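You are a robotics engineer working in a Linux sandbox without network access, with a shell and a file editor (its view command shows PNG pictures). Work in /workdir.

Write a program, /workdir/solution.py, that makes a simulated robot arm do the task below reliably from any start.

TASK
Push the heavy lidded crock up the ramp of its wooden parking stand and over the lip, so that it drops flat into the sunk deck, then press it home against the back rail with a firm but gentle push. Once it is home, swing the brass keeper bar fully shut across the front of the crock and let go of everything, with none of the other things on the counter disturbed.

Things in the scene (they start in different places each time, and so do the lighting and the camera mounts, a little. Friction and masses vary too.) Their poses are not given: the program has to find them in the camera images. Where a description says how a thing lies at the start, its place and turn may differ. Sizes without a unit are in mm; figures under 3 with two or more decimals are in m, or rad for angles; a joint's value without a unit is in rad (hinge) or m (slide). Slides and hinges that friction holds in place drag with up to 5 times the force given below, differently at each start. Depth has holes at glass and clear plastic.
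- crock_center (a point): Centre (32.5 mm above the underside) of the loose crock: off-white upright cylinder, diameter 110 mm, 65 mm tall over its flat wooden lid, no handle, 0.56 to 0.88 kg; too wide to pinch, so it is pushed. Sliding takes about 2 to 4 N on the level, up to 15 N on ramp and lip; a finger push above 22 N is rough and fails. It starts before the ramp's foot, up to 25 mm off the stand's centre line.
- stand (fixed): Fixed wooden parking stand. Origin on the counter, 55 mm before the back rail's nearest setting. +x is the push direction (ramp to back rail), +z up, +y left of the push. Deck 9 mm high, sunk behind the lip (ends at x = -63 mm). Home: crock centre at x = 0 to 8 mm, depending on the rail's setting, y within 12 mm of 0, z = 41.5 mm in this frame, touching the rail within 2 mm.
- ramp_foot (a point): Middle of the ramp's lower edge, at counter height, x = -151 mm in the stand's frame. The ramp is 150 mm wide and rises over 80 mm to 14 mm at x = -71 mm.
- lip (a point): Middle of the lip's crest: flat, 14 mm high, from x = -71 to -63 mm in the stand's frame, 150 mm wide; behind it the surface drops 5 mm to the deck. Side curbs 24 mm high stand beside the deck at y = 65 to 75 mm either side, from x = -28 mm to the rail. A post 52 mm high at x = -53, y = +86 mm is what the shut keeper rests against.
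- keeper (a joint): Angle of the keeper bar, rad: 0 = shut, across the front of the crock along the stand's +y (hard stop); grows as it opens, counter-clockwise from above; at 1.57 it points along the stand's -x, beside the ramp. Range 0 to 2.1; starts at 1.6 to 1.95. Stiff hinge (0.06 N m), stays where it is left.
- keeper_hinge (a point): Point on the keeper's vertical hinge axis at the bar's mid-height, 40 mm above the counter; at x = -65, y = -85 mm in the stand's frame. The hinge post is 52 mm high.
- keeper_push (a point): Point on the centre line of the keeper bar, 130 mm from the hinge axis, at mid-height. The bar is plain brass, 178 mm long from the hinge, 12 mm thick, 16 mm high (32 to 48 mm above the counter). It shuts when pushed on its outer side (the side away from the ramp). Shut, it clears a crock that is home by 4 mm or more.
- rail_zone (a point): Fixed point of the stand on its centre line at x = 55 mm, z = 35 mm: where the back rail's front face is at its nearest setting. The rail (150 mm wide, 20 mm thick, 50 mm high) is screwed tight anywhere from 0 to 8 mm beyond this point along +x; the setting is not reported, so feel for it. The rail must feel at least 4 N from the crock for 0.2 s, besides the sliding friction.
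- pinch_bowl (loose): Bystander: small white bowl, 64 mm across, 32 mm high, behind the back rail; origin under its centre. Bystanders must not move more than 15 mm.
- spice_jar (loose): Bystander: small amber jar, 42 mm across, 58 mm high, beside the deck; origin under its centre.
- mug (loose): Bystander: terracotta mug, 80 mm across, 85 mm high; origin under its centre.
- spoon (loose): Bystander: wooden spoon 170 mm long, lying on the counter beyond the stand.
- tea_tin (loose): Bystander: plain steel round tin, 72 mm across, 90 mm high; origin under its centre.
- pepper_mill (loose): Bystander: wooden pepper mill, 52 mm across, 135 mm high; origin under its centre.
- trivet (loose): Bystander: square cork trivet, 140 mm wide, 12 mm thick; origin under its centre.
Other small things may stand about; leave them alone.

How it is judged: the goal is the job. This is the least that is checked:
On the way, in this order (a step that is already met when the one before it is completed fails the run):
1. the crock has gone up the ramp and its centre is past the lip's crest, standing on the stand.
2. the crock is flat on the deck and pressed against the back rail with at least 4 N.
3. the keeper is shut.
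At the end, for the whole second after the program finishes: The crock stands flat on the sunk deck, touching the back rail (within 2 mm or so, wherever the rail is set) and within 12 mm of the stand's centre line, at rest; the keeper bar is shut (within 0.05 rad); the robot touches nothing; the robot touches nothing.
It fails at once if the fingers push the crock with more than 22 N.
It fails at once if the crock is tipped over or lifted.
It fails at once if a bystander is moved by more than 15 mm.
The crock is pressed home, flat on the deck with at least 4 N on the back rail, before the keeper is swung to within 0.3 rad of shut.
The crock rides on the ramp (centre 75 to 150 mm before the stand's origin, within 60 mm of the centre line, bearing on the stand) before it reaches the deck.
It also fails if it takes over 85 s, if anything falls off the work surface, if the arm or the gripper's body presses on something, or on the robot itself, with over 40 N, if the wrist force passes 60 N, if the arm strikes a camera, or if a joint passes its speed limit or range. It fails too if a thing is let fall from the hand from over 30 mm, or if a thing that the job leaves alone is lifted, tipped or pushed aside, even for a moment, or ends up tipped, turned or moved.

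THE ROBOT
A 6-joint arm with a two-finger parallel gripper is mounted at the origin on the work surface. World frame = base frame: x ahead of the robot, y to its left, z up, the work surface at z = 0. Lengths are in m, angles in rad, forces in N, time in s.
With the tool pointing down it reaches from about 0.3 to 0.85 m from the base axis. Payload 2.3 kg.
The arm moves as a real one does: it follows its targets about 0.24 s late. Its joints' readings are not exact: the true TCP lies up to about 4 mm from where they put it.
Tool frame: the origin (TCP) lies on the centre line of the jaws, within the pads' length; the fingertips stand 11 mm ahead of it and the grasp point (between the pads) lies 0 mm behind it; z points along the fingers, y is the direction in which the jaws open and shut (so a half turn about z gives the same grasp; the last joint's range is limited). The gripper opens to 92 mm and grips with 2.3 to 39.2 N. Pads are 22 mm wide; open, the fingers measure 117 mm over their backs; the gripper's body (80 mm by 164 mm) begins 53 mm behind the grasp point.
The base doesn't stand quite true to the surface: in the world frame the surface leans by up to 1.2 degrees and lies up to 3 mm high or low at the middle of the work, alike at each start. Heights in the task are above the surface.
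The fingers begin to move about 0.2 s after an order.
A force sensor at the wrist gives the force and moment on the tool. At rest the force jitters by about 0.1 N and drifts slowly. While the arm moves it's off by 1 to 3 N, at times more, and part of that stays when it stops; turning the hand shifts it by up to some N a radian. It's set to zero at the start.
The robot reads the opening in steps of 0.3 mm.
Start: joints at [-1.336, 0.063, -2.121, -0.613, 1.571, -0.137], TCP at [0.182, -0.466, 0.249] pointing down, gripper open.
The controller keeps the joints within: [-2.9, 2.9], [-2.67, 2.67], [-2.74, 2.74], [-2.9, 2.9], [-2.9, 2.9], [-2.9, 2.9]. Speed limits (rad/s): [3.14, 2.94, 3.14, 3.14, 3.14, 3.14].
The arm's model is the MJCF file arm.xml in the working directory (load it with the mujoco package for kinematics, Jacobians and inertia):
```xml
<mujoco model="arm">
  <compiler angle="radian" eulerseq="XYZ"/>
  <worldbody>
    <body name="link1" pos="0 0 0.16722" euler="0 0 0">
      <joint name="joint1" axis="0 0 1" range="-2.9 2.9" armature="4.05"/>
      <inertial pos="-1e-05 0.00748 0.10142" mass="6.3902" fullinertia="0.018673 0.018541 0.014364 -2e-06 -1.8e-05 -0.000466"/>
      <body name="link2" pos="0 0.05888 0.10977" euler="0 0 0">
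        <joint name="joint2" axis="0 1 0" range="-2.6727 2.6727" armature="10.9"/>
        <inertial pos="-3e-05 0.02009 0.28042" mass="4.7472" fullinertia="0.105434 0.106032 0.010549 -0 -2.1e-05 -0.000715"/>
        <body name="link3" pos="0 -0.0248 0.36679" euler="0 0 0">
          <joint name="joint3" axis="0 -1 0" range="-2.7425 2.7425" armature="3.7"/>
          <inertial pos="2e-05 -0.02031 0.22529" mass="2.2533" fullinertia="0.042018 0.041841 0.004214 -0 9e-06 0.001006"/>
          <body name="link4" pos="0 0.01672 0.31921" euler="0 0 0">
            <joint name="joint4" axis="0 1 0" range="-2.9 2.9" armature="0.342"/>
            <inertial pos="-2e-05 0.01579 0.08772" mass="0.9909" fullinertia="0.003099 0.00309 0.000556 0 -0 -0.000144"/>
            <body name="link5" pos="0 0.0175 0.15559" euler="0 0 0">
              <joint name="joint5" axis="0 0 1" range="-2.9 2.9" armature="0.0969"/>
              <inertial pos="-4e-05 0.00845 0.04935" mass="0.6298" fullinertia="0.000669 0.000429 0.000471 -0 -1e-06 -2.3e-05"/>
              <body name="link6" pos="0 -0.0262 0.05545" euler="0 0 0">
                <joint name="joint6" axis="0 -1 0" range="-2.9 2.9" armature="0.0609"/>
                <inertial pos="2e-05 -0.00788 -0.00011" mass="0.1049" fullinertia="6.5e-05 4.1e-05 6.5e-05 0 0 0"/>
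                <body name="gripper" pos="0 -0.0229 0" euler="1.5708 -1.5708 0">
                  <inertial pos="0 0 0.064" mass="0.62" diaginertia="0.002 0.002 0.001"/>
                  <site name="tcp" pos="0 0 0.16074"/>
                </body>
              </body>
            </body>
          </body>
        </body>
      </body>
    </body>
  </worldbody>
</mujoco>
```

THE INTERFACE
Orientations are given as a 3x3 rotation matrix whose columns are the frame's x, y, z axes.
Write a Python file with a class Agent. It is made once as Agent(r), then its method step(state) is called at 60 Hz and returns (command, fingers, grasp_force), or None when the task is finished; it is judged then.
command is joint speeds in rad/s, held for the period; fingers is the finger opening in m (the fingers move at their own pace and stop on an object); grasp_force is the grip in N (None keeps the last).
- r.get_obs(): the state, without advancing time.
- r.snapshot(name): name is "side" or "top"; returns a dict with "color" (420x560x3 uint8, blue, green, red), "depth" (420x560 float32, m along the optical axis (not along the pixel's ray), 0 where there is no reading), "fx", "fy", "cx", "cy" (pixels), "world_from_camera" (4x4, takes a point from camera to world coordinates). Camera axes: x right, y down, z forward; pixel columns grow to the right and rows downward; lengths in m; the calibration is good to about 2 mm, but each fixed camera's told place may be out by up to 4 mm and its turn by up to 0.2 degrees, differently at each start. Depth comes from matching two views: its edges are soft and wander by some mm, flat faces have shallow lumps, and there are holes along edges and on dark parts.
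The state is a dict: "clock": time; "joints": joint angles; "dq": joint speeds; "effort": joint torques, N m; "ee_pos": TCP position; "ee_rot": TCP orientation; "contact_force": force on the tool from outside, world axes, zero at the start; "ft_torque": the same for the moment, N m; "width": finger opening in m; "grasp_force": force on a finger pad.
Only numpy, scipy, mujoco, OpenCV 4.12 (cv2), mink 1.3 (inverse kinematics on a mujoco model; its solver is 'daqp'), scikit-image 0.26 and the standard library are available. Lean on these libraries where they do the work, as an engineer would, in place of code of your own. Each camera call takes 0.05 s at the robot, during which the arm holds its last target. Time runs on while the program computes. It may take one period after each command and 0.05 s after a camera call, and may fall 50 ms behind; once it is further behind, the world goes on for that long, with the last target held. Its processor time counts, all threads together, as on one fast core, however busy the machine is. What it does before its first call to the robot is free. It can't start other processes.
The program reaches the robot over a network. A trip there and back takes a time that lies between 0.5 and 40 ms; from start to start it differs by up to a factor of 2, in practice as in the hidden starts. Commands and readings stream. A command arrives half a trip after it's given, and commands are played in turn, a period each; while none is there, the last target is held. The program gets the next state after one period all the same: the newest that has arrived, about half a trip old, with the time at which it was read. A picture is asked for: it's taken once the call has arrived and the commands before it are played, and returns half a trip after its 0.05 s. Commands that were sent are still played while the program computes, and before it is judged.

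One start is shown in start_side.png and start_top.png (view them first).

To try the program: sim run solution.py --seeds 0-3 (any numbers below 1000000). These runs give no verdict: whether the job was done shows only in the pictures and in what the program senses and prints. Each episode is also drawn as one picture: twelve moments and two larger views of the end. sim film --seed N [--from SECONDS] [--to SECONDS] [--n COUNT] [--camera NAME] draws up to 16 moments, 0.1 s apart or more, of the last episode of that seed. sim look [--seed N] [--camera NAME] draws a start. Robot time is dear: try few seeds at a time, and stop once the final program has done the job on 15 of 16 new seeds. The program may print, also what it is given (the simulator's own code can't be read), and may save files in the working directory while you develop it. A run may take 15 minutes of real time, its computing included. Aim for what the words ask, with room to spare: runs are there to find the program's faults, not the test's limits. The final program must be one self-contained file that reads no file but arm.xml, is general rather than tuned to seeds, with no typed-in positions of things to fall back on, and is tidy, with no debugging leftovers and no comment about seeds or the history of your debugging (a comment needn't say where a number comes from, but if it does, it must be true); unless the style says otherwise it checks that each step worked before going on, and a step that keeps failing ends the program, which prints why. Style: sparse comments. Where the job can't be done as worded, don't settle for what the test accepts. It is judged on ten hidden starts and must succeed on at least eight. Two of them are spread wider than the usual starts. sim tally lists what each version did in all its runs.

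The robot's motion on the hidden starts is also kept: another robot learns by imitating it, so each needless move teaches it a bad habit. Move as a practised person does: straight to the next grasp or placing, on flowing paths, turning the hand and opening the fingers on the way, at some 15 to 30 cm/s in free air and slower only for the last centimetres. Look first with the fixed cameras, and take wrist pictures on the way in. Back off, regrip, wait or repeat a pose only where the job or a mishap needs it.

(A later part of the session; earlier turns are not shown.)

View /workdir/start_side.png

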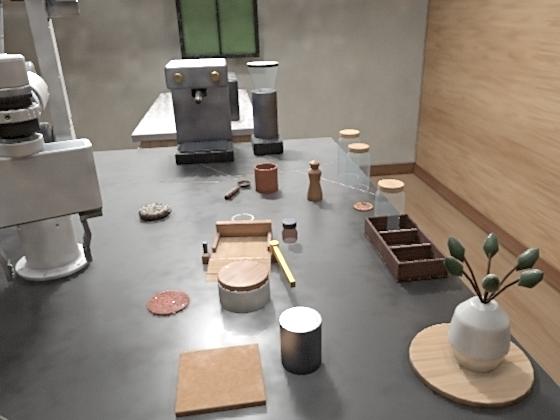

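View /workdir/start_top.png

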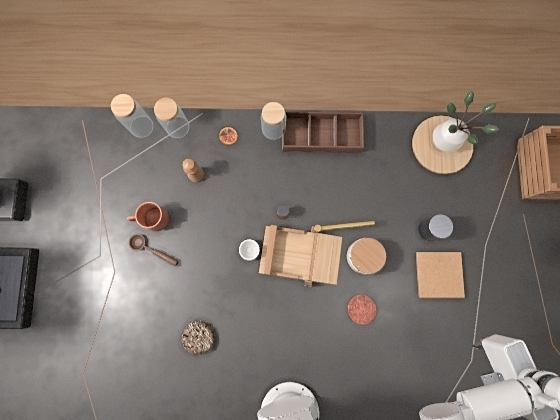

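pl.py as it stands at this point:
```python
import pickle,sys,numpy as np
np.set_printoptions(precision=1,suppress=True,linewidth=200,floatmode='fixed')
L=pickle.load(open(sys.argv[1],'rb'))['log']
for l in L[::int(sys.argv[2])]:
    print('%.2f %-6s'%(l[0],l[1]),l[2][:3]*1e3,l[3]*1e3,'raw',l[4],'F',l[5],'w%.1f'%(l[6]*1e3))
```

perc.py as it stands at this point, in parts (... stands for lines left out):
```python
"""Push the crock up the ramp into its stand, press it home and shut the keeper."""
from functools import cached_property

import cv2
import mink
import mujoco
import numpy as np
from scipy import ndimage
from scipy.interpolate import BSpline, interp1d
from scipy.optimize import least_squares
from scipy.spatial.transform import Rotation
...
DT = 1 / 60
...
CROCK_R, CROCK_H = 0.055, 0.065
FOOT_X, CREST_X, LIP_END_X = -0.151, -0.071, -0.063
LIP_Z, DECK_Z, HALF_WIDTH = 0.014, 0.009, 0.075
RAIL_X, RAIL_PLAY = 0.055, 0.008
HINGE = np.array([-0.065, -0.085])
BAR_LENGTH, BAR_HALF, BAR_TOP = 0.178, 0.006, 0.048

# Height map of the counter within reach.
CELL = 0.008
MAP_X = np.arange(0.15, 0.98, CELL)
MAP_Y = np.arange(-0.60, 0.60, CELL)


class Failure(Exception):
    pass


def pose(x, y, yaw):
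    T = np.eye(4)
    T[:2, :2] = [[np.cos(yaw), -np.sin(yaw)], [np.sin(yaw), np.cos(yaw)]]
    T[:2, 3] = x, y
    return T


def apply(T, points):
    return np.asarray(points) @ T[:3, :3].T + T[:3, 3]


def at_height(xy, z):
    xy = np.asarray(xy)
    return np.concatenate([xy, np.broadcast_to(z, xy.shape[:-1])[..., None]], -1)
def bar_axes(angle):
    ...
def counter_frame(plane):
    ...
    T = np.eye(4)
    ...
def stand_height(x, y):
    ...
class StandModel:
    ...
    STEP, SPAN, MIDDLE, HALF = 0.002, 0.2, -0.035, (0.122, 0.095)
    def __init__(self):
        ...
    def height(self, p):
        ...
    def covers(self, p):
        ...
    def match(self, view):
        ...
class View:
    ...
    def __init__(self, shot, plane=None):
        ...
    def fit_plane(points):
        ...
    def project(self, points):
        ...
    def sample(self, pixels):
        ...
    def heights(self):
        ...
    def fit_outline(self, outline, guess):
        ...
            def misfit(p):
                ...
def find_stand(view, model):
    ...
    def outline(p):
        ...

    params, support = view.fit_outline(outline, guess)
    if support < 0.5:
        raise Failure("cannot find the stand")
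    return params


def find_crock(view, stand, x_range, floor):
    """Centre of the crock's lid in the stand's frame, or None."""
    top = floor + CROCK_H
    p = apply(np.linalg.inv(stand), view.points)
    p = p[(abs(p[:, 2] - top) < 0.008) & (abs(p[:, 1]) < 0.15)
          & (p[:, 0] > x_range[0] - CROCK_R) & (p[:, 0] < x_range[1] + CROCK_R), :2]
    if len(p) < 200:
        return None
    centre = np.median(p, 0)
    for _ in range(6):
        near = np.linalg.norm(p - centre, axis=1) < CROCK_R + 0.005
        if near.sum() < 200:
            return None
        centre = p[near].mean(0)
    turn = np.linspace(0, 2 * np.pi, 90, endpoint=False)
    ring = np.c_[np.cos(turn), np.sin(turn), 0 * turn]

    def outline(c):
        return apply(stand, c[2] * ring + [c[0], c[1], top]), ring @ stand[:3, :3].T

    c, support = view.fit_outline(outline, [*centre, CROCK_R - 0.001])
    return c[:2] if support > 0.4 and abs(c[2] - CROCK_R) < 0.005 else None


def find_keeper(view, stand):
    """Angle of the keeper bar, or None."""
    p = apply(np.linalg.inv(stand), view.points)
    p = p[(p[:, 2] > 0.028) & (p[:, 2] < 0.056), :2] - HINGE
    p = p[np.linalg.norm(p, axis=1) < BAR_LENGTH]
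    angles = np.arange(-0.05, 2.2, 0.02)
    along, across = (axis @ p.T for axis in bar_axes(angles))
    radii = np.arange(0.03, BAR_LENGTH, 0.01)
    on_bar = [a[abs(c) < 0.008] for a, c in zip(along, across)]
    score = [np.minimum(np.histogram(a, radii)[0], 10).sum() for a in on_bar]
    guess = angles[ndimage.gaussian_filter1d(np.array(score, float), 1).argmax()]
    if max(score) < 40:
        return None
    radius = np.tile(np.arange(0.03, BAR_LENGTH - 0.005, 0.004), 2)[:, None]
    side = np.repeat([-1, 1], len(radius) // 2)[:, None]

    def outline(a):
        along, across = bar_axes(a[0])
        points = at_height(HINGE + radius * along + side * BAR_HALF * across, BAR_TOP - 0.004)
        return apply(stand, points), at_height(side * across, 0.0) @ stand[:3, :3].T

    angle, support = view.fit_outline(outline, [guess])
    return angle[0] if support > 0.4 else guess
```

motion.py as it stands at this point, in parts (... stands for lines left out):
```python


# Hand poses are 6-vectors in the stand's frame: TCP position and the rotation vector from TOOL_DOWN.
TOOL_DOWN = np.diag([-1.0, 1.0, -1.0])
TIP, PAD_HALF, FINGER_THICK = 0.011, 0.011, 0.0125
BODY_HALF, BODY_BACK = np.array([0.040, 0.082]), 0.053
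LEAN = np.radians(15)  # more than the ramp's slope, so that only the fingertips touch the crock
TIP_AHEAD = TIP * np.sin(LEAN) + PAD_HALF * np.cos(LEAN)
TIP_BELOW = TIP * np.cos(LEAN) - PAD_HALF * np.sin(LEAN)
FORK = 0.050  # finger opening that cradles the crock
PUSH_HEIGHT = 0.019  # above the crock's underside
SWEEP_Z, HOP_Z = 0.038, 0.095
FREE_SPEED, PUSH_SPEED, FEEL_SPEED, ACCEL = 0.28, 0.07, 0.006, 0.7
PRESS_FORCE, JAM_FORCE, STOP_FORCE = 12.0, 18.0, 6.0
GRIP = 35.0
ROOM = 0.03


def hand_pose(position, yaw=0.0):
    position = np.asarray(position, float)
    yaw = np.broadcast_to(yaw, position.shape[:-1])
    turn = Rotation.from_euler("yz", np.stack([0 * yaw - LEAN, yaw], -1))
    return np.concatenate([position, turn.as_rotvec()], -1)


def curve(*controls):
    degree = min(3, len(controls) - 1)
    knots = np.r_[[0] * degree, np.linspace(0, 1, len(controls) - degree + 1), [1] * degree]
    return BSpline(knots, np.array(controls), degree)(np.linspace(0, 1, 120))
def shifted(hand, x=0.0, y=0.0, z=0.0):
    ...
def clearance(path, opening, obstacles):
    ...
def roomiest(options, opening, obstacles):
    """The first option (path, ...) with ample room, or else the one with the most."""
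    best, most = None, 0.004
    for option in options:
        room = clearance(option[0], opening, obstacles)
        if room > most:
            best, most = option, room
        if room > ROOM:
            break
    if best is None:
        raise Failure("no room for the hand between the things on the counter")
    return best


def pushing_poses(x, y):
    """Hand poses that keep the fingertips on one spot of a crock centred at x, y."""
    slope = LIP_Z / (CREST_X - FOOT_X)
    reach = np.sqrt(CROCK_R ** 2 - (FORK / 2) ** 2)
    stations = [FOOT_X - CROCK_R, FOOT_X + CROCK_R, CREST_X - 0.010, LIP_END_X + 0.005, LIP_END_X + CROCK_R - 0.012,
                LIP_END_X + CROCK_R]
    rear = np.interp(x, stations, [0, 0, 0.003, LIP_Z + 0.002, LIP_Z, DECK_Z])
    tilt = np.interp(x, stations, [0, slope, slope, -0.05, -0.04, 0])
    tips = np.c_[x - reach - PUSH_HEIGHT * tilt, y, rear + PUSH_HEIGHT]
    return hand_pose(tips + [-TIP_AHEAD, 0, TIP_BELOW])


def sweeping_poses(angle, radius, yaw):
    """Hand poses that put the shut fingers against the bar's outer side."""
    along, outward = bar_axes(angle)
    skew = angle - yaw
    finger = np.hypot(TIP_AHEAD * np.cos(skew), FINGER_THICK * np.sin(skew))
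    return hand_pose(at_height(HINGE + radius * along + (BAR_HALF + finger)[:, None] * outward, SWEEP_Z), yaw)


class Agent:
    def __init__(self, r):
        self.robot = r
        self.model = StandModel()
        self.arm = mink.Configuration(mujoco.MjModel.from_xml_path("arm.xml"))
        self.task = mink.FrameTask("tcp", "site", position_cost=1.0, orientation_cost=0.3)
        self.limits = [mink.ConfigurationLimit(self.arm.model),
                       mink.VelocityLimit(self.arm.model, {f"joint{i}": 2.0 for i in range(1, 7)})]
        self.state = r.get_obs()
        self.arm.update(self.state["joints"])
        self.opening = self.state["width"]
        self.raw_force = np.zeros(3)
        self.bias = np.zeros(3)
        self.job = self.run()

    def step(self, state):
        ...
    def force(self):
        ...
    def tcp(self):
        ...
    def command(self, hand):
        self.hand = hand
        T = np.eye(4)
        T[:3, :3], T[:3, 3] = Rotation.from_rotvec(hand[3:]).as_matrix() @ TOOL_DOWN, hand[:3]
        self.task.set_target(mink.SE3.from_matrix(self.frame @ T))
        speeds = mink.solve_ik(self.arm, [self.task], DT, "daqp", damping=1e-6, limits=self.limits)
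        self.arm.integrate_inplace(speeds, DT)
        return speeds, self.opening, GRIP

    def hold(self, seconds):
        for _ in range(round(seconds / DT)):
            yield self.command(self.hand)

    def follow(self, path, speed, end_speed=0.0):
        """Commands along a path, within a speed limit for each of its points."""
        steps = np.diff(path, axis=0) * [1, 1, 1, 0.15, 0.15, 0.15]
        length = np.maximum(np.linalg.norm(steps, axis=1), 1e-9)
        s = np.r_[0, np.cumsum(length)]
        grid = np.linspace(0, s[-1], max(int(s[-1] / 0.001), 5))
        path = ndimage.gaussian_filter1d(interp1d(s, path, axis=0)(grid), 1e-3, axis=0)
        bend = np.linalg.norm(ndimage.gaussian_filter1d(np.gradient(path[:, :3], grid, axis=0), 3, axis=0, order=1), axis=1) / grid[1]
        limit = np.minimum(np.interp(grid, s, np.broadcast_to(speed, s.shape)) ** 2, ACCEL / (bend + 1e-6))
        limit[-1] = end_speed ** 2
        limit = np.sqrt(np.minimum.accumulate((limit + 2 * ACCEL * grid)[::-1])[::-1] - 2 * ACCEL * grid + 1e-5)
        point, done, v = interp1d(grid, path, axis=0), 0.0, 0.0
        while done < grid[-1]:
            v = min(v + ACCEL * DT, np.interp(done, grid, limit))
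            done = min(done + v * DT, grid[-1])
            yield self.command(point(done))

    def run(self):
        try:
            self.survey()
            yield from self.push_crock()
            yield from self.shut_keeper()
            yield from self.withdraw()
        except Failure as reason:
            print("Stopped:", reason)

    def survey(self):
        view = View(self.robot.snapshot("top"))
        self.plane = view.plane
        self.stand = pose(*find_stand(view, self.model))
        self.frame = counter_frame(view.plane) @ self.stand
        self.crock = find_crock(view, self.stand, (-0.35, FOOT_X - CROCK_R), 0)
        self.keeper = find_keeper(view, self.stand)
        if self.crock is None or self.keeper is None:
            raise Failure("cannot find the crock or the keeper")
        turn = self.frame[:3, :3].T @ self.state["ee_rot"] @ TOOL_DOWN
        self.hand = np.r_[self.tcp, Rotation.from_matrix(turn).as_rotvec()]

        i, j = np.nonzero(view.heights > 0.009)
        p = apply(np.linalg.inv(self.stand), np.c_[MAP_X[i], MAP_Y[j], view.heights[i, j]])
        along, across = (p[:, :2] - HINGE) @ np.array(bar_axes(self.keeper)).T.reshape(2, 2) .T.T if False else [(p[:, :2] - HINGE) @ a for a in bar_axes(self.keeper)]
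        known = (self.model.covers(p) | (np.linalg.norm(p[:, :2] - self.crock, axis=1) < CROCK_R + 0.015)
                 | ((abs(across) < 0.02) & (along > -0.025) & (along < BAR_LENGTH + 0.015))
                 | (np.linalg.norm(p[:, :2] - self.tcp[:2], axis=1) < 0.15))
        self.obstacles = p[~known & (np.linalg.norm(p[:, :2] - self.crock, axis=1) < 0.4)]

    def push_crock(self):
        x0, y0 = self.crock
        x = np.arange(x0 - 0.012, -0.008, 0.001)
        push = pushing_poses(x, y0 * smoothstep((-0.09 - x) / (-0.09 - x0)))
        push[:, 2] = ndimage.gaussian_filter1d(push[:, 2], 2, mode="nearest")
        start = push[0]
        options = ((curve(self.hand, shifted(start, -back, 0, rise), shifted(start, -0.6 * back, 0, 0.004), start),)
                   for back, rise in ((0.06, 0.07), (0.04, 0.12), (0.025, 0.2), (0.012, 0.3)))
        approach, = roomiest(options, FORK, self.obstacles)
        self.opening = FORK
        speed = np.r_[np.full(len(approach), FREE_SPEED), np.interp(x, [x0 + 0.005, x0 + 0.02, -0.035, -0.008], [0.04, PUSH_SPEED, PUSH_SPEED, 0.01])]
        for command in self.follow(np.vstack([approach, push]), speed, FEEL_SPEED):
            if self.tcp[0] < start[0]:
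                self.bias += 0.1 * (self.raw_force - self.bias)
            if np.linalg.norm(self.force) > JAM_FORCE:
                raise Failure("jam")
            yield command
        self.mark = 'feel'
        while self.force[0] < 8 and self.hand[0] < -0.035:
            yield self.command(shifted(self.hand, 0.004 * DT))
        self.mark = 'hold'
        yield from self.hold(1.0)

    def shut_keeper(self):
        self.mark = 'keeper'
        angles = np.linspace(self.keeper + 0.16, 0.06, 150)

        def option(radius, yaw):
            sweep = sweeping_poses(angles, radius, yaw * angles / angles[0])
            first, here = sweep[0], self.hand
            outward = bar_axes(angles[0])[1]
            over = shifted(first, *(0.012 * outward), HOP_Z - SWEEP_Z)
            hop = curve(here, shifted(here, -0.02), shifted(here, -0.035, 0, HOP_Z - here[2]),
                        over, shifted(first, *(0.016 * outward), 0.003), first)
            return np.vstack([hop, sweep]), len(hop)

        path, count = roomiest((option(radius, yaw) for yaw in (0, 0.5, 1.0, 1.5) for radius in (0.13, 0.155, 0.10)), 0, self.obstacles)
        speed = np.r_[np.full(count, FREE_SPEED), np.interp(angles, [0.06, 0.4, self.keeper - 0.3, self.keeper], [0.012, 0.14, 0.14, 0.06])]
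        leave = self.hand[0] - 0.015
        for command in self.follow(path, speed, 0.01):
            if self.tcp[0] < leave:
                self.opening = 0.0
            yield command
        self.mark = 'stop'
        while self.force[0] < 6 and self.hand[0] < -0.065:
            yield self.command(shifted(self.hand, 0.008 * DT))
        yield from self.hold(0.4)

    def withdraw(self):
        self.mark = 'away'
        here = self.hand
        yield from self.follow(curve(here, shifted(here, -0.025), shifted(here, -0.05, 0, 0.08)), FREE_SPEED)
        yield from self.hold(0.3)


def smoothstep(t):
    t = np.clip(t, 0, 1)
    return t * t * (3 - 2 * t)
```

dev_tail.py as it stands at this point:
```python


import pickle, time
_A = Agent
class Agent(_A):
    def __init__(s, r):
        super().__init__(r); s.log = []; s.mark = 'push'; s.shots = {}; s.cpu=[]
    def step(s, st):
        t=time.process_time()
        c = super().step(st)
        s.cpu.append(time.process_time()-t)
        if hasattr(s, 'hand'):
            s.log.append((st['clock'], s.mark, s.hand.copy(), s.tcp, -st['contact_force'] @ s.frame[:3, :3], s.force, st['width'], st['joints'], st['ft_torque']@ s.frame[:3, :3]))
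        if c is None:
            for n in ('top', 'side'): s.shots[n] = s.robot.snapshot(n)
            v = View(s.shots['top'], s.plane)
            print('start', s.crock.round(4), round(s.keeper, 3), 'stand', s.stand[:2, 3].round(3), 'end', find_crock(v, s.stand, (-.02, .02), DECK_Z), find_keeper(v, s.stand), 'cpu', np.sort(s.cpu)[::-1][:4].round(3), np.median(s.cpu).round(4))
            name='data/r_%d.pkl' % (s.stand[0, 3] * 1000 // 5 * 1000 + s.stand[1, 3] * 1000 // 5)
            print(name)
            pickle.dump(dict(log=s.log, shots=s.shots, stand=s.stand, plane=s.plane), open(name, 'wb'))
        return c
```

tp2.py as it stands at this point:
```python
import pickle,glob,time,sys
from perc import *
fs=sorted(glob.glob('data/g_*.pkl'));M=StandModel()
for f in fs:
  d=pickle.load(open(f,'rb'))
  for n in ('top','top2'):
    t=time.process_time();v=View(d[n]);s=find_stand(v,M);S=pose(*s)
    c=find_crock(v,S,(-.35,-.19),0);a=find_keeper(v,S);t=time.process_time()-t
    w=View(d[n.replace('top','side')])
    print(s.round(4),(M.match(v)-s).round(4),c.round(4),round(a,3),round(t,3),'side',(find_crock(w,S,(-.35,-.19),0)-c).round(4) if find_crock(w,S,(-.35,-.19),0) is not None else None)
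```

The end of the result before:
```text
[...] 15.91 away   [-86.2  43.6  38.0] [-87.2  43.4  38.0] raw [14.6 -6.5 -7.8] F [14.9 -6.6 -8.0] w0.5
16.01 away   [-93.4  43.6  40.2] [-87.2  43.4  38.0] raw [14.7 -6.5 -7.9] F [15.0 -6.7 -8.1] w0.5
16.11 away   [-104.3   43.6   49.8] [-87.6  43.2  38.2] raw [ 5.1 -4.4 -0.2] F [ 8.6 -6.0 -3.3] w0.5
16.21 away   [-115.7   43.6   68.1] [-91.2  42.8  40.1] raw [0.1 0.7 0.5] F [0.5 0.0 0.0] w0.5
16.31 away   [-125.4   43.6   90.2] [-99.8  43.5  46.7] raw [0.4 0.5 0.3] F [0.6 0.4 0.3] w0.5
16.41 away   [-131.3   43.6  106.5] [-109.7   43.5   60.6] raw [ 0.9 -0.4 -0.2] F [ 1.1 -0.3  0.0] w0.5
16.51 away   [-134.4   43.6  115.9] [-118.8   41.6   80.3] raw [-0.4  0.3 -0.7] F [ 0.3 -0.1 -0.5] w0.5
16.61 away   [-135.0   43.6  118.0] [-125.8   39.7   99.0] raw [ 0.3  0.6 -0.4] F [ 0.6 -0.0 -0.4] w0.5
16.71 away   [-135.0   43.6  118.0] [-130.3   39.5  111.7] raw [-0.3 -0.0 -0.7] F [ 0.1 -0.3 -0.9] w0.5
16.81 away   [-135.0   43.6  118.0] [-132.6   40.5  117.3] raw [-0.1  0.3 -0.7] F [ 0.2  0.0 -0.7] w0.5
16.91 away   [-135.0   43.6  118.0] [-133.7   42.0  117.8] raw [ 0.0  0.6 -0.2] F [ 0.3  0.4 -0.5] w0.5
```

```bash
cd /workdir; cat > v3.py <<'E'
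import pickle,glob
from perc import *
ims=[]
for f in sorted(glob.glob('data/r_*.pkl'))[:2]:
    d=pickle.load(open(f,'rb'));S=d['stand'];row=[]
    for n in('top','side'):
        v=View(d['shots'][n],d['plane']);u,w=v.project(apply(S,[-.08,0,.08])).astype(int)
        row.append(cv2.resize(d['shots'][n]['color'][w-70:w+70,u-70:u+70],None,fx=5,fy=5,interpolation=cv2.INTER_CUBIC))
        if n=='top':
            h=d['log'][-1][2];p=(apply(np.linalg.inv(S),v.points)-h[:3])@Rotation.from_rotvec(h[3:]).as_matrix()
            p=p[(p[:,2]>.03)&(p[:,0]>.045)&(p[:,0]<.15)&(abs(p[:,1])<.07)&(p[:,2]<.17)];print(len(p),np.percentile(p,[3,25,50,75,97],axis=0).round(3))
    ims.append(np.hstack(row))
cv2.imwrite('pics/z.png',np.vstack(ims))
E
python v3.py; python pl.py data/r_110049.pkl 12 | sed -n 12,80p
```

View /workdir/pics/z.png

```text
63 [[ 0.045 -0.009  0.055]
 [ 0.049 -0.003  0.07 ]
 [ 0.052  0.003  0.077]
 [ 0.057  0.008  0.081]
 [ 0.059  0.058  0.165]]
47 [[ 0.046 -0.013  0.034]
 [ 0.048 -0.009  0.061]
 [ 0.051 -0.005  0.076]
 [ 0.054 -0.001  0.079]
 [ 0.056  0.004  0.084]]
2.41 push   [-376.2   36.4   68.6] [-410.7   90.9   98.8] raw [ 0.8  0.0 -0.6] F [ 0.5 -0.3 -0.4] w50.0
2.61 push   [-345.1    2.2   41.1] [-383.7   47.9   75.6] raw [-0.2 -0.1 -1.2] F [-0.2 -0.1 -0.2] w50.0
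2.81 push   [-319.7   -5.3   27.1] [-353.8   12.6   49.2] raw [ 0.2  0.1 -0.7] F [ 0.1 -0.1 -0.2] w50.0
3.01 push   [-310.7   -5.3   26.8] [-327.3   -1.3   31.6] raw [-0.4 -0.4  0.6] F [-0.3 -0.4  0.6] w50.0
3.21 push   [-302.7   -5.3   26.8] [-315.1   -5.6   30.3] raw [0.3 0.5 0.8] F [0.2 0.3 0.3] w50.0
3.41 push   [-293.8   -5.2   26.8] [-306.9   -6.7   29.6] raw [ 3.8  1.3 -2.5] F [ 3.5  0.9 -2.4] w50.0
3.61 push   [-281.1   -4.9   26.8] [-296.9   -5.9   27.6] raw [ 3.8  0.5 -2.1] F [ 3.7  0.5 -2.4] w50.0
3.81 push   [-267.1   -4.5   26.8] [-284.5   -5.3   27.0] raw [ 3.7  0.2 -1.9] F [ 3.6  0.4 -2.3] w50.0
4.01 push   [-253.1   -3.8   26.8] [-270.7   -4.9   27.1] raw [ 3.9 -0.1 -0.5] F [ 3.5 -0.2 -0.8] w50.0
4.21 push   [-239.1   -3.1   26.8] [-256.9   -4.5   27.2] raw [ 4.2  0.3 -0.4] F [ 4.0  0.2 -0.7] w50.0
4.41 push   [-225.1   -2.4   26.8] [-242.9   -3.9   27.3] raw [ 3.6 -0.1 -0.9] F [ 3.7  0.2 -1.1] w50.0
4.61 push   [-211.1   -1.6   26.8] [-228.9   -3.2   27.4] raw [ 3.9  0.5 -0.5] F [ 3.8  0.5 -0.8] w50.0
4.81 push   [-197.1   -1.0   26.8] [-215.0   -2.6   27.5] raw [ 3.7  0.2 -0.6] F [ 3.8  0.2 -0.8] w50.0
5.01 push   [-183.1   -0.5   26.8] [-201.0   -1.9   27.5] raw [ 3.8 -0.2 -0.8] F [ 3.9 -0.2 -1.0] w50.0
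5.21 push   [-169.1   -0.1   26.8] [-186.9   -1.4   27.5] raw [ 3.8  0.3 -0.7] F [ 3.8  0.2 -1.2] w50.0
5.41 push   [-155.2   -0.0   28.1] [-173.0   -1.0   27.5] raw [ 4.2 -0.3 -0.0] F [ 4.1 -0.2 -0.4] w50.0
5.61 push   [-141.8    0.0   32.1] [-159.7   -1.2   28.9] raw [ 5.7 -0.0 -2.7] F [ 5.9  0.2 -3.0] w50.0
5.81 push   [-129.2    0.0   38.2] [-145.7   -0.6   31.7] raw [ 4.6 -0.1 -0.1] F [ 4.4  0.1 -0.4] w50.0
6.01 push   [-116.1    0.0   42.6] [-132.8   -1.2   38.0] raw [ 4.6 -0.7 -3.1] F [ 4.7 -0.9 -2.9] w50.0
6.21 push   [-102.1    0.0   41.9] [-119.0   -0.6   41.9] raw [1.7 0.3 0.8] F [1.7 0.4 0.6] w50.0
6.41 push   [-89.0   0.0  41.2] [-105.5   -0.5   42.6] raw [1.8 0.1 0.9] F [ 1.8 -0.2  1.0] w50.0
6.61 push   [-80.4   0.0  40.1] [-92.6  -0.6  41.9] raw [ 2.0 -0.1  1.6] F [ 1.9 -0.1  1.2] w50.0
6.81 push   [-75.3   0.0  37.9] [-83.2  -0.8  41.1] raw [ 2.3 -0.1  0.2] F [ 2.3 -0.2  0.1] w50.0
7.01 push   [-72.0   0.0  36.6] [-77.3  -0.8  39.5] raw [ 3.5 -0.0 -2.7] F [ 3.3 -0.0 -2.9] w50.0
7.21 feel   [-70.3   0.0  36.1] [-73.1  -0.3  37.4] raw [ 3.5  0.1 -2.2] F [ 3.2  0.2 -2.2] w50.0
7.41 feel   [-69.5   0.0  36.1] [-71.1  -0.5  36.9] raw [ 4.0 -0.4 -3.0] F [ 3.9 -0.4 -3.1] w50.0
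7.61 feel   [-68.7   0.0  36.1] [-69.9  -0.6  36.9] raw [ 3.7 -0.4 -2.7] F [ 3.8 -0.4 -3.0] w50.0
7.81 feel   [-67.9   0.0  36.1] [-69.1  -0.7  36.9] raw [ 3.8 -0.2 -3.1] F [ 3.8 -0.2 -3.3] w50.0
8.01 feel   [-67.1   0.0  36.1] [-68.2  -0.7  36.9] raw [ 3.7 -0.1 -2.9] F [ 3.8 -0.1 -3.2] w50.0
8.21 feel   [-66.3   0.0  36.1] [-67.4  -0.7  36.9] raw [ 3.7 -0.1 -2.8] F [ 3.7 -0.0 -3.1] w50.0
8.41 feel   [-65.5   0.0  36.1] [-66.6  -0.7  36.8] raw [ 3.8  0.1 -2.9] F [ 3.8  0.0 -3.2] w50.0
8.61 feel   [-64.7   0.0  36.1] [-65.8  -0.7  36.8] raw [ 3.7 -0.0 -2.9] F [ 3.7 -0.0 -3.1] w50.0
8.81 feel   [-63.9   0.0  36.1] [-65.0  -0.7  36.8] raw [ 3.8  0.1 -2.9] F [ 3.7  0.1 -3.1] w50.0
9.01 feel   [-63.1   0.0  36.1] [-64.2  -0.7  36.8] raw [ 3.8 -0.2 -2.8] F [ 3.7 -0.2 -3.0] w50.0
9.21 feel   [-62.3   0.0  36.1] [-63.5  -0.7  36.8] raw [ 4.8 -0.2 -3.2] F [ 4.3 -0.1 -3.3] w50.0
9.41 feel   [-61.5   0.0  36.1] [-63.3  -0.7  36.8] raw [ 6.8 -0.9 -3.9] F [ 6.6 -0.8 -4.0] w50.0
9.61 hold   [-61.0   0.0  36.1] [-63.1  -0.8  36.8] raw [ 9.0 -1.3 -4.3] F [ 8.7 -1.3 -4.6] w50.0
9.81 hold   [-61.0   0.0  36.1] [-63.0  -0.8  36.8] raw [10.3 -1.8 -4.8] F [10.2 -1.7 -5.0] w50.0
10.01 hold   [-61.0   0.0  36.1] [-63.0  -0.8  36.8] raw [10.5 -1.9 -4.8] F [10.4 -1.9 -5.1] w50.0
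10.21 hold   [-61.0   0.0  36.1] [-63.0  -0.8  36.8] raw [10.4 -2.0 -4.9] F [10.4 -1.9 -5.1] w50.0
10.41 hold   [-61.0   0.0  36.1] [-63.0  -0.8  36.8] raw [10.4 -1.9 -5.0] F [10.4 -1.9 -5.1] w50.0
10.61 keeper [-64.0  -0.0  36.3] [-63.0  -0.8  36.8] raw [10.5 -1.9 -4.9] F [10.4 -1.9 -5.1] w50.0
10.81 keeper [-84.2  -2.7  52.0] [-63.7  -0.7  36.9] raw [ 0.9  0.2 -0.7] F [ 3.4 -0.7 -2.3] w50.0
11.01 keeper [-108.0  -24.1   80.8] [-78.0  -1.4  47.1] raw [ 0.0 -0.9  0.6] F [-0.0 -0.4  0.1] w50.0
11.21 keeper [-138.2  -66.2   91.4] [-100.8  -20.9   74.2] raw [-0.2 -0.5 -0.8] F [-0.3 -0.6 -0.7] w50.0
11.41 keeper [-167.7 -111.8   84.3] [-128.7  -58.2   90.0] raw [-0.1  0.5  1.2] F [-0.2  0.2  0.2] w30.6
11.61 keeper [-183.1 -136.4   61.3] [-157.7 -101.7   88.0] raw [ 0.1 -0.6 -0.1] F [ 0.1 -0.6 -0.4] w4.7
11.81 keeper [-188.0 -133.2   40.1] [-176.7 -130.1   69.2] raw [-0.1  0.6 -0.1] F [ 0.1  0.6 -0.4] w0.5
12.01 keeper [-191.5 -120.3   38.0] [-184.9 -132.2   46.7] raw [0.9 0.9 0.5] F [0.7 0.7 0.1] w0.5
12.21 keeper [-194.2 -108.6   38.0] [-189.9 -122.8   40.5] raw [-0.2  0.2 -0.3] F [-0.3  0.1 -0.3] w0.5
12.41 keeper [-196.0  -94.6   38.0] [-193.5 -112.3   40.1] raw [ 0.2 -0.1 -0.5] F [ 0.2  0.2 -0.3] w0.5
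12.61 keeper [-195.8  -73.4   38.0] [-195.4  -98.8   39.5] raw [-0.7  1.0 -0.4] F [-0.8  1.1 -0.7] w0.5
12.81 keeper [-190.5  -46.2   38.0] [-195.7  -79.3   39.3] raw [-0.6  1.2  0.0] F [-0.4  0.9 -0.5] w0.5
13.01 keeper [-179.5  -20.5   38.0] [-191.6  -54.1   39.3] raw [ 0.5  0.9 -0.6] F [ 0.1  1.3 -0.7] w0.5
13.21 keeper [-163.3    2.2   38.0] [-183.4  -28.4   39.3] raw [-0.0  1.5 -0.8] F [-0.4  1.3 -0.8] w0.5
13.41 keeper [-142.6   21.1   38.0] [-168.9   -5.0   39.3] raw [0.6 0.8 0.5] F [0.1 1.0 0.2] w0.5
13.61 keeper [-120.6   34.1   38.0] [-149.5   14.8   39.2] raw [1.1 0.9 0.1] F [ 0.8  0.7 -0.1] w0.5
13.81 keeper [-106.5   39.7   38.0] [-128.0   29.3   39.0] raw [1.2 1.0 0.3] F [ 0.9  1.0 -0.1] w0.5
14.01 keeper [-98.4  42.1  38.0] [-111.3   36.7   38.6] raw [0.9 0.7 0.1] F [ 0.5  0.8 -0.2] w0.5
14.21 keeper [-93.8  43.3  38.0] [-101.4   40.3   38.6] raw [ 0.7  0.5 -0.4] F [ 0.6  0.8 -0.6] w0.5
14.41 stop   [-91.6  43.6  38.0] [-95.7  41.9  38.7] raw [0.4 0.5 0.1] F [ 0.4  0.5 -0.2] w0.5
14.61 stop   [-90.0  43.6  38.0] [-92.6  42.6  38.7] raw [0.5 0.5 0.3] F [0.4 0.5 0.1] w0.5
14.81 stop   [-88.5  43.6  38.0] [-91.7  42.7  38.8] raw [6.9 0.6 1.8] F [6.0 0.6 1.3] w0.5
15.01 stop   [-88.5  43.6  38.0] [-91.6  42.7  38.9] raw [10.8  0.0  2.0] F [10.3  0.1  1.7] w0.5
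15.21 away   [-88.7  43.6  38.0] [-91.5  42.7  38.9] raw [11.6 -0.2  2.2] F [11.4 -0.1  1.9] w0.5
15.41 away   [-103.9   43.6   45.6] [-91.6  42.7  38.9] raw [8.8 0.2 2.3] F [10.2  0.1  2.0] w0.5
15.61 away   [-126.2   43.6   83.4] [-99.5  43.9  44.2] raw [-0.1 -0.3  1.1] F [-0.3 -0.3  0.7] w0.5
15.81 away   [-137.1   43.6  113.6] [-119.0   43.9   73.8] raw [-0.0  0.2  1.1] F [-0.3  0.2  1.0] w0.5
16.01 away   [-138.5   43.6  118.0] [-132.6   41.8  107.2] raw [ 0.9  0.1 -0.3] F [ 0.7  0.1 -0.6] w0.5
```

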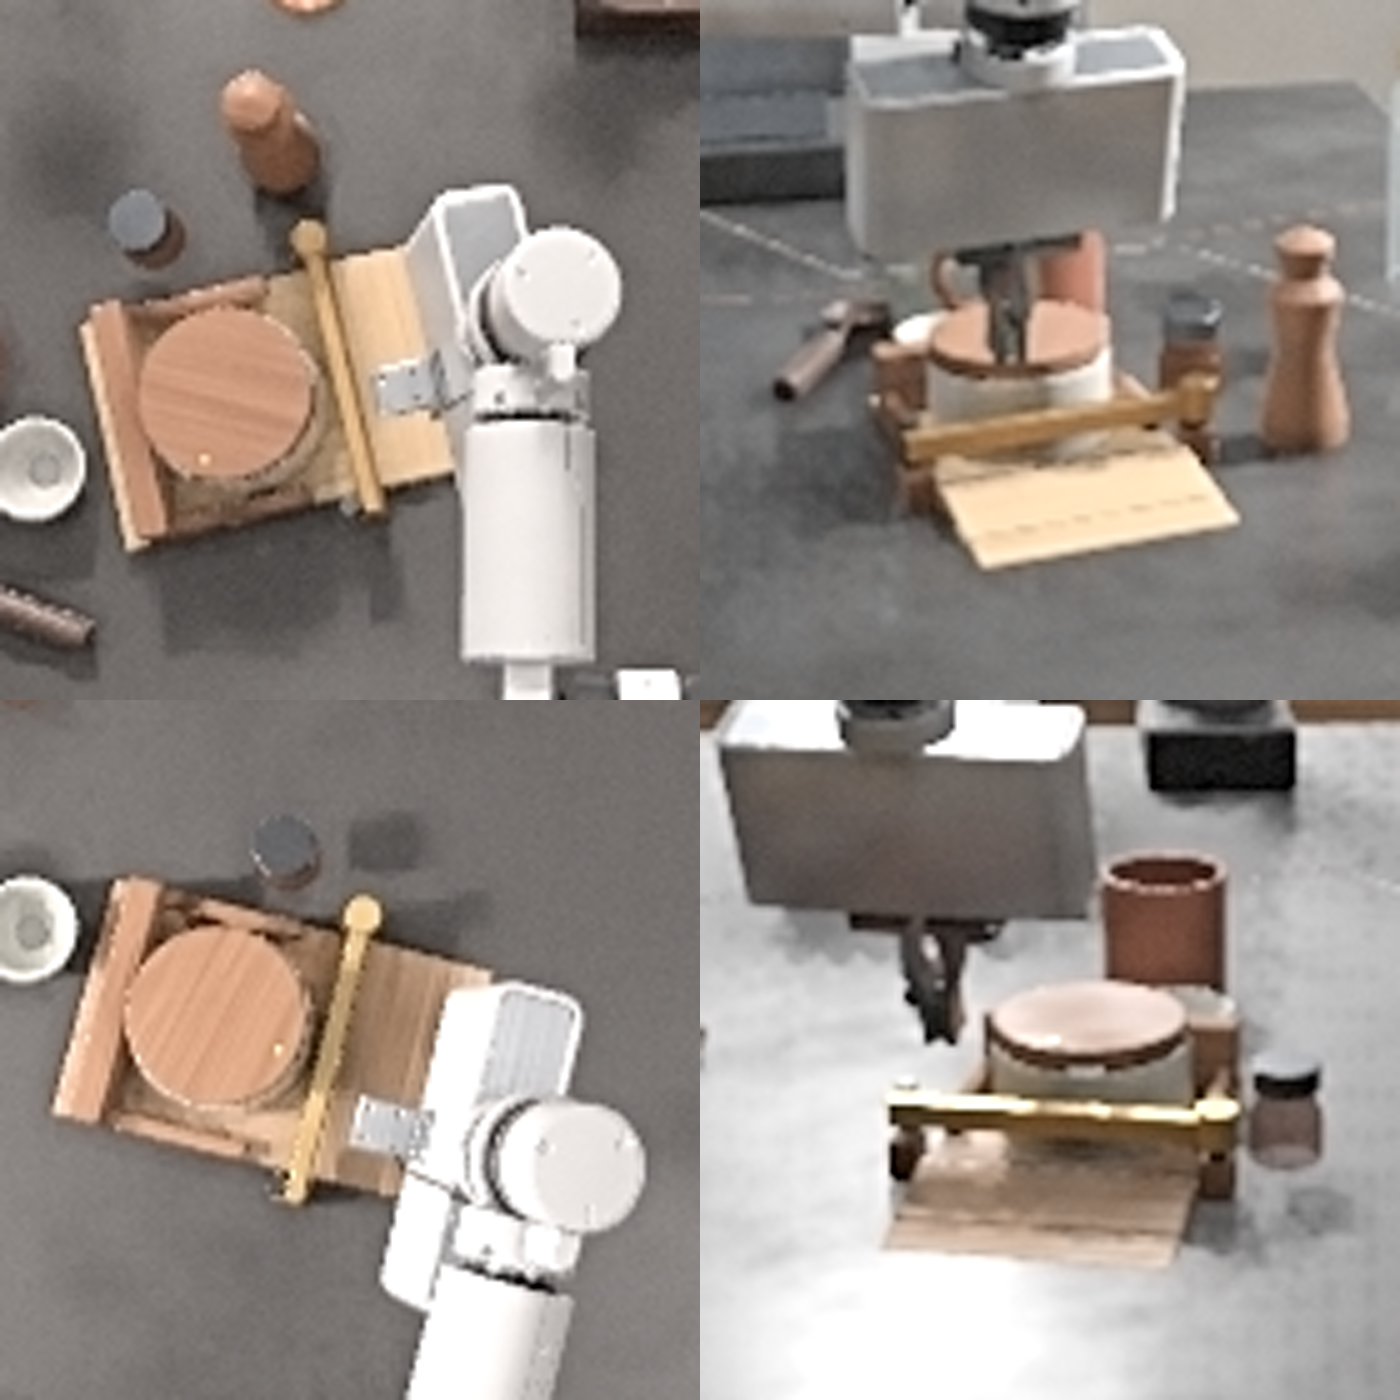

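```bash
cd /workdir; python - <<'E'
s=open('perc.py').read()
a=s.index("def find_crock");b=s.index("    turn = np.linspace(0, 2 * np.pi")
s=s[:a]+'''def find_crock(view, stand):
    """Centre of the crock's lid in the stand's frame, or None."""
    axis = np.arange(-10, 11) * CELL
    radius = np.hypot(*np.meshgrid(axis, axis))
    disc, rim = radius < CROCK_R - 0.005, (radius > CROCK_R + 0.008) & (radius < CROCK_R + 0.024)
    lid_high = (view.heights > CROCK_H - 0.008) & (view.heights < CROCK_H + LIP_Z + 0.016)
    score = cv2.filter2D(lid_high.astype(np.float32), -1, disc / disc.sum() - rim / rim.sum())
    cells = apply(np.linalg.inv(stand), at_height(np.stack(np.meshgrid(MAP_X, MAP_Y, indexing="ij"), -1), 0.0))
    score[(abs(cells[..., 1]) > 0.08) | (cells[..., 0] > 0.03) | (cells[..., 0] < -0.4)] = 0
    if score.max() < 0.65:
        return None
    centre = cells[np.unravel_index(score.argmax(), score.shape)][:2]
    p = apply(np.linalg.inv(stand), view.points[view.points[:, 2] > CROCK_H - 0.008])
    for _ in range(4):
        lid = p[np.linalg.norm(p[:, :2] - centre, axis=1) < CROCK_R + 0.005]
        centre, top = lid[:, :2].mean(0), np.median(lid[:, 2])
'''+s[b:]
s=s.replace('''    return c[:2] if support > 0.4 and abs(c[2] - CROCK_R) < 0.005 else None''','''    return c[:2] if support > 0.4 and abs(c[2] - CROCK_R) < 0.005 else centre''')
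s=s.replace('''    return angle[0] if support > 0.4 else guess''','''    return angle[0] if support > 0.3 else guess''')
s=s.replace('''class Failure(Exception):
    pass
''','''class Failure(Exception):
    """Ends the job."""


class Mishap(Exception):
    """Spoils one try at a step."""


def smoothstep(t):
    t = np.clip(t, 0, 1)
    return t * t * (3 - 2 * t)
''')
s=s.replace("from functools","from collections import deque\nfrom functools")
s=s.replace('''# Height map of the counter''','''# Hand poses are 6-vectors in the stand's frame: TCP position and the rotation vector from TOOL_DOWN.
TOOL_DOWN = np.diag([-1.0, 1.0, -1.0])
TIP, PAD_HALF, FINGER_THICK = 0.011, 0.011, 0.0125
BODY_HALF, BODY_BACK = (0.040, 0.082), 0.053
LEAN = np.radians(15)  # more than the ramp's slope, so that only the fingertips touch the crock
TIP_AHEAD = TIP * np.sin(LEAN) + PAD_HALF * np.cos(LEAN)
TIP_BELOW = TIP * np.cos(LEAN) - PAD_HALF * np.sin(LEAN)
FORK = 0.050  # finger opening that cradles the crock
PUSH_HEIGHT = 0.019  # above the crock's underside
FORK_AHEAD = TIP_AHEAD + np.sqrt(CROCK_R ** 2 - (FORK / 2) ** 2)  # from the TCP to the crock's centre
SWEEP_Z, HOP_Z = 0.038, 0.090
ROOM = 0.025  # wanted between the hand and bystanders
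DOUBT = 0.010  # camera and arm errors together

FREE_SPEED, SWEEP_SPEED, PUSH_SPEED, FEEL_SPEED, ACCEL = 0.28, 0.15, 0.08, 0.007, 0.7
LAG, STIFFNESS = 0.25, 6000.0  # of the arm: s, N/m
PRESS_FORCE, STOP_FORCE = 9.0, 3.0  # on top of the sliding friction and the hinge's drag
JAM_FORCE, GRIP = 18.0, 35.0
TRIES = 3

# Height map of the counter''')
m=open('motion.py').read()
m=m[m.index("def hand_pose"):m.index("    def follow")]
m=m.replace("    reach = np.sqrt(CROCK_R ** 2 - (FORK / 2) ** 2)\n","")
m=m.replace('''    stations = [FOOT_X - CROCK_R, FOOT_X + CROCK_R, CREST_X - 0.010, LIP_END_X + 0.005, LIP_END_X + CROCK_R - 0.012,
                LIP_END_X + CROCK_R]
''','''    drop = LIP_END_X + CROCK_R
    stations = [FOOT_X - CROCK_R, FOOT_X + CROCK_R, CREST_X - 0.010, LIP_END_X + 0.005, drop - 0.014, drop - 0.002]
''')
m=m.replace('''    tips = np.c_[x - reach - PUSH_HEIGHT * tilt, y, rear + PUSH_HEIGHT]
    return hand_pose(tips + [-TIP_AHEAD, 0, TIP_BELOW])
''','''    z = ndimage.gaussian_filter1d(rear, 2, mode="nearest") + PUSH_HEIGHT + TIP_BELOW
    return hand_pose(np.c_[x - FORK_AHEAD - PUSH_HEIGHT * tilt, y, z])
''')
m=m.replace("finger = np.hypot(TIP_AHEAD * np.cos(skew), FINGER_THICK * np.sin(skew))","finger = np.hypot(TIP_AHEAD * np.cos(skew), FINGER_THICK * np.sin(skew)) + 0.002")
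m=m.replace('''    """The first option (path, ...) with ample room, or else the one with the most."""''','''    """The first (path, speed) option with ample room, or else the one with the most."""''')
m=m.replace('''        self.bias = np.zeros(3)
''','''        self.bias = np.zeros(3)
        self.recent = deque(maxlen=30)
''')
m=m.replace('''        self.hand = hand
''','''        self.hand = hand
        self.recent.append(self.force[0])
''')
m+='''    def follow(self, path, speed, end_speed=0.0):
        """Commands along a path, within a speed limit for each of its points."""
        steps = np.diff(path, axis=0) * [1, 1, 1, 0.15, 0.15, 0.15]
        s = np.r_[0, np.cumsum(np.maximum(np.linalg.norm(steps, axis=1), 1e-9))]
        point = interp1d(s, path, axis=0)
        grid = np.linspace(0, s[-1], max(int(s[-1] / 0.001), 5))
        heading = np.gradient(point(grid)[:, :3], grid, axis=0)
        bend = np.linalg.norm(ndimage.gaussian_filter1d(heading, 3, axis=0, order=1), axis=1) / grid[1]
        squared = np.minimum(np.interp(grid, s, np.broadcast_to(speed, s.shape)) ** 2, ACCEL / (bend + 1e-6))
        squared[-1] = end_speed ** 2
        braking = 2 * ACCEL * grid
        limit = np.sqrt(np.minimum.accumulate((squared + braking)[::-1])[::-1] - braking + 1e-5)
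        done = v = 0.0
        while done < s[-1]:
            v = min(v + ACCEL * DT, np.interp(done, grid, limit))
            done = min(done + v * DT, s[-1])
            yield self.command(point(done))

    def run(self):
        try:
            self.survey()
            yield from self.persist(self.park_crock)
            yield from self.persist(self.shut_keeper)
            self.check_crock()
            print("Done: the crock is home and the keeper is shut.")
        except Failure as reason:
            print("Stopped:", reason)

    def persist(self, action):
        for _ in range(TRIES):
            try:
                return (yield from action())
            except Mishap as mishap:
                print("Mishap:", mishap)
                yield from self.withdraw()
                self.look()
        raise Failure(f"{action.__name__} failed {TRIES} times")

    def survey(self):
        side, top = View(self.robot.snapshot("side")), View(self.robot.snapshot("top"))
        self.plane = top.plane
        self.stand = pose(*find_stand(top, self.model))
        self.frame = counter_frame((top.plane + side.plane) / 2) @ self.stand
        turn = self.frame[:3, :3].T @ self.state["ee_rot"] @ TOOL_DOWN
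        self.hand = np.r_[self.tcp, Rotation.from_matrix(turn).as_rotvec()]
        self.crock, self.keeper = find_crock(top, self.stand), find_keeper(top, self.stand)
        if self.crock is None or self.keeper is None:
            raise Failure("cannot find the crock or the keeper")

        i, j = np.nonzero(top.heights > 0.009)
        p = apply(np.linalg.inv(self.stand), np.c_[MAP_X[i], MAP_Y[j], top.heights[i, j]])
        along, across = ((p[:, :2] - HINGE) @ axis for axis in bar_axes(self.keeper))
        is_keeper = (abs(across) < 0.02) & (along > -0.025) & (along < BAR_LENGTH + 0.015)
        is_robot = np.linalg.norm(p[:, :2] - self.tcp[:2], axis=1) < 0.15
        is_stand = self.model.covers(p) & (p[:, 2] < 0.06)
        to_crock = np.linalg.norm(p[:, :2] - self.crock, axis=1)
        self.obstacles = p[~(is_keeper | is_robot | is_stand) & (to_crock > CROCK_R + 0.018) & (to_crock < 0.4)]

    def look(self):
        """Update the crock and the keeper; either is None if the arm hides it."""
        view = View(self.robot.snapshot("top"), self.plane)
        self.crock, self.keeper = find_crock(view, self.stand), find_keeper(view, self.stand)

    def park_crock(self):
        if self.crock is None:
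            raise Failure("lost sight of the crock")
        x0, y0 = self.crock
        x = np.arange(min(x0, -0.005) - 0.014, -DOUBT, 0.001)
        push = pushing_poses(x, y0 * (1 - smoothstep((x - x0) / max(-0.09 - x0, 0.05))))
        pace = np.minimum(np.interp(x, [x0, x0 + 0.015], [0.04, PUSH_SPEED]),
                          np.interp(x, [-DOUBT - 0.018, -DOUBT], [PUSH_SPEED, 0.015]))
        first = push[0]

        def option(back, rise):
            above = shifted(first, -back, 0, min(rise, self.hand[2] - first[2]))
            return curve(self.hand, above, shifted(first, -0.6 * back, 0, 0.004), first), FREE_SPEED

        shapes = (0.06, 0.07), (0.04, 0.12), (0.025, 0.2), (0.01, 0.25)
        approach, speed = roomiest((option(*shape) for shape in shapes), FORK, self.obstacles)
        self.opening = FORK
        commands = self.follow(np.vstack([approach, push]), np.r_[np.full(len(approach), speed), pace], FEEL_SPEED)
        yield from self.guarded(commands, lambda: self.hand[0] < first[0] + 0.004, "the crock jammed on its way")
        yield from self.press_home()

    def guarded(self, commands, in_free_air, complaint):
        """Zero the force sensor on the way in, then watch it."""
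        free = True
        for command in commands:
            yield command
            free = free and in_free_air()
            if free:
                self.bias += 0.1 * (self.raw_force - self.bias)
            if np.linalg.norm(self.force) > JAM_FORCE:
                raise Mishap(complaint)

    def press_home(self):
        target = np.clip(np.median(self.recent), 0, 6) + PRESS_FORCE
        on_its_way = deque(maxlen=round(LAG / DT))
        pressed = 0.0
        while pressed < 0.5:
            # Motion that the arm has yet to carry out counts as force to come.
            shortfall = (target - self.force[0]) / STIFFNESS - sum(on_its_way)
            on_its_way.append(np.clip(0.5 * shortfall, -FEEL_SPEED * DT, FEEL_SPEED * DT))
            yield self.command(shifted(self.hand, on_its_way[-1]))
            pressed = pressed + DT if self.force[0] > target - 2 else 0.0
            if self.tcp[0] + FORK_AHEAD > RAIL_PLAY + DOUBT + 0.004:
                raise Mishap("felt no rail behind the crock")
            if np.linalg.norm(self.force) > JAM_FORCE:
                raise Mishap("the crock jammed on the deck")
        if self.tcp[0] + FORK_AHEAD < -DOUBT - 0.002:
            raise Mishap("the crock stopped short of the rail")

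    def shut_keeper(self):
        if self.keeper is None:
            raise Failure("lost sight of the keeper")
        here = self.hand

        def option(yaw, radius, back):
            angles = np.linspace(max(self.keeper, 0) + 0.018 / radius, DOUBT / radius, 150)
            sweep = sweeping_poses(angles, radius, yaw * (angles - angles[-1]) / (angles[0] - angles[-1]))
            first, outward = sweep[0], bar_axes(angles[0])[1]
            lift = [shifted(here, -0.02), shifted(here, -back, 0, HOP_Z - here[2])] if here[2] < HOP_Z else []
            hop = curve(here, *lift, shifted(first, *(0.010 * outward), HOP_Z - SWEEP_Z),
                        shifted(first, *(0.012 * outward), 0.003), first)
            pace = np.minimum(np.interp(angles[0] - angles, [0.15, 0.35], [0.07, SWEEP_SPEED]),
                              np.interp(angles - angles[-1], [0, 0.22], [0.018, SWEEP_SPEED]))
            return np.vstack([hop, sweep]), np.r_[np.full(len(hop), FREE_SPEED), pace]

        shapes = product((0, 0.5, 1.0, 1.5), (0.13, 0.155, 0.10), (0.035, 0.09))
        path, speed = roomiest((option(*shape) for shape in shapes), 0, self.obstacles)
        commands = self.follow(path, speed, FEEL_SPEED)
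        for command in commands:
            yield command
            if self.hand[0] < here[0] - 0.02 or self.hand[2] > HOP_Z:
                break
        self.opening = 0.0
        yield from self.guarded(commands, lambda: self.tcp[2] > BAR_TOP + 0.01 or self.state["width"] > 0.02,
                                "the keeper jammed on its way")
        while self.force[0] < np.median(self.recent) + STOP_FORCE:
            if self.hand[0] > path[-1, 0] + 2 * DOUBT + 0.003:
                raise Mishap("felt no stop behind the keeper")
            yield self.command(shifted(self.hand, FEEL_SPEED * DT))
        yield from self.withdraw()
        self.look()
        if self.keeper is not None and self.keeper > 0.04:
            raise Mishap(f"the keeper is still {self.keeper:.2f} rad open")

    def withdraw(self):
        here = self.hand
        if here[2] < HOP_Z:
            yield from self.follow(curve(here, shifted(here, -0.03), shifted(here, -0.055, 0, 0.08)), FREE_SPEED)
            yield from self.hold(LAG)

    def check_crock(self):
        if self.crock is None:
            print("The crock is hidden from the camera; it was confirmed by touch only.")
        elif not -0.005 < self.crock[0] < RAIL_PLAY + 0.005 or abs(self.crock[1]) > 0.012:
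            raise Failure(f"the crock is seen off its home, at {np.round(self.crock * 1000)} mm")
'''
s=s.replace("from functools import cached_property\n","from functools import cached_property\nfrom itertools import product\n")
open('solution.py','w').write(s+"\n\n"+m)
E
cat > dev_tail.py <<'E'


import pickle, time
_A = Agent
_room = roomiest
def roomiest(options, opening, obstacles):
    seen=[]
    def it():
        for o in options:
            seen.append(o); yield o
    b=_room(it(), opening, obstacles)
    print('room', [i for i,o in enumerate(seen) if o is b], len(seen), round(clearance(b[0],opening,obstacles),3))
    return b
class Agent(_A):
    def __init__(s, r):
        super().__init__(r); s.log = []; s.mark = 'push'; s.shots = {}; s.cpu=[]
    def survey(s):
        super().survey(); s.c0=s.crock; s.k0=s.keeper
    def press_home(s):
        s.mark='press'; b=np.median(s.recent)
        yield from super().press_home()
        print('press: slide %.1f'%b, 'F', s.force.round(1), 'x %.1f'%(1e3*(s.tcp[0]+FORK_AHEAD))); s.mark='keeper'
    def withdraw(s):
        print('stop x %.1f'%(s.tcp[0]*1e3)); s.mark='away'
        yield from super().withdraw()
    def step(s, st):
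        t=time.process_time()
        c = super().step(st)
        s.cpu.append(time.process_time()-t)
        if hasattr(s, 'hand'):
            s.log.append((st['clock'], s.mark, s.hand.copy(), s.tcp, -st['contact_force'] @ s.frame[:3, :3], s.force, st['width'], st['joints']))
        if c is None:
            for n in ('top', 'side'): s.shots[n] = s.robot.snapshot(n)
            print('start', (s.c0*1e3).round(), round(s.k0, 2), 'stand', s.stand[:2, 3].round(3), round(np.arctan2(s.stand[1,0],s.stand[0,0]),2), 'END', None if s.crock is None else (s.crock*1e3).round(1), s.keeper and round(s.keeper,3), 'cpu', np.sort(s.cpu)[::-1][:3].round(3))
            print({m:(round(float(max(np.linalg.norm(l[5]) for l in s.log if l[1]==m)),1), round(sum(l[1]==m for l in s.log)/60,1)) for m in dict.fromkeys(l[1] for l in s.log)}, end=' ')
            name='data/r_%d.pkl' % (s.stand[0, 3] * 1000 // 5 * 1000 + s.stand[1, 3] * 1000 // 5)
            print(name)
            pickle.dump(dict(log=s.log, shots=s.shots, stand=s.stand, plane=s.plane, obst=s.obstacles), open(name, 'wb'))
        return c
E
sed -e 's/from perc/from solution/' -e 's/,(-.35,-.19),0)/)/g' -e "s/,'side'.*/)/" tp2.py > tp3.py; OMP_NUM_THREADS=1 python tp3.py && cat solution.py dev_tail.py > dev.py && sim run dev.py --seeds 2-5
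```

```text
  File "/workdir/tp3.py", line 9
    w=View(d[n.replace('top')
            ^
SyntaxError: '[' was never closed
```

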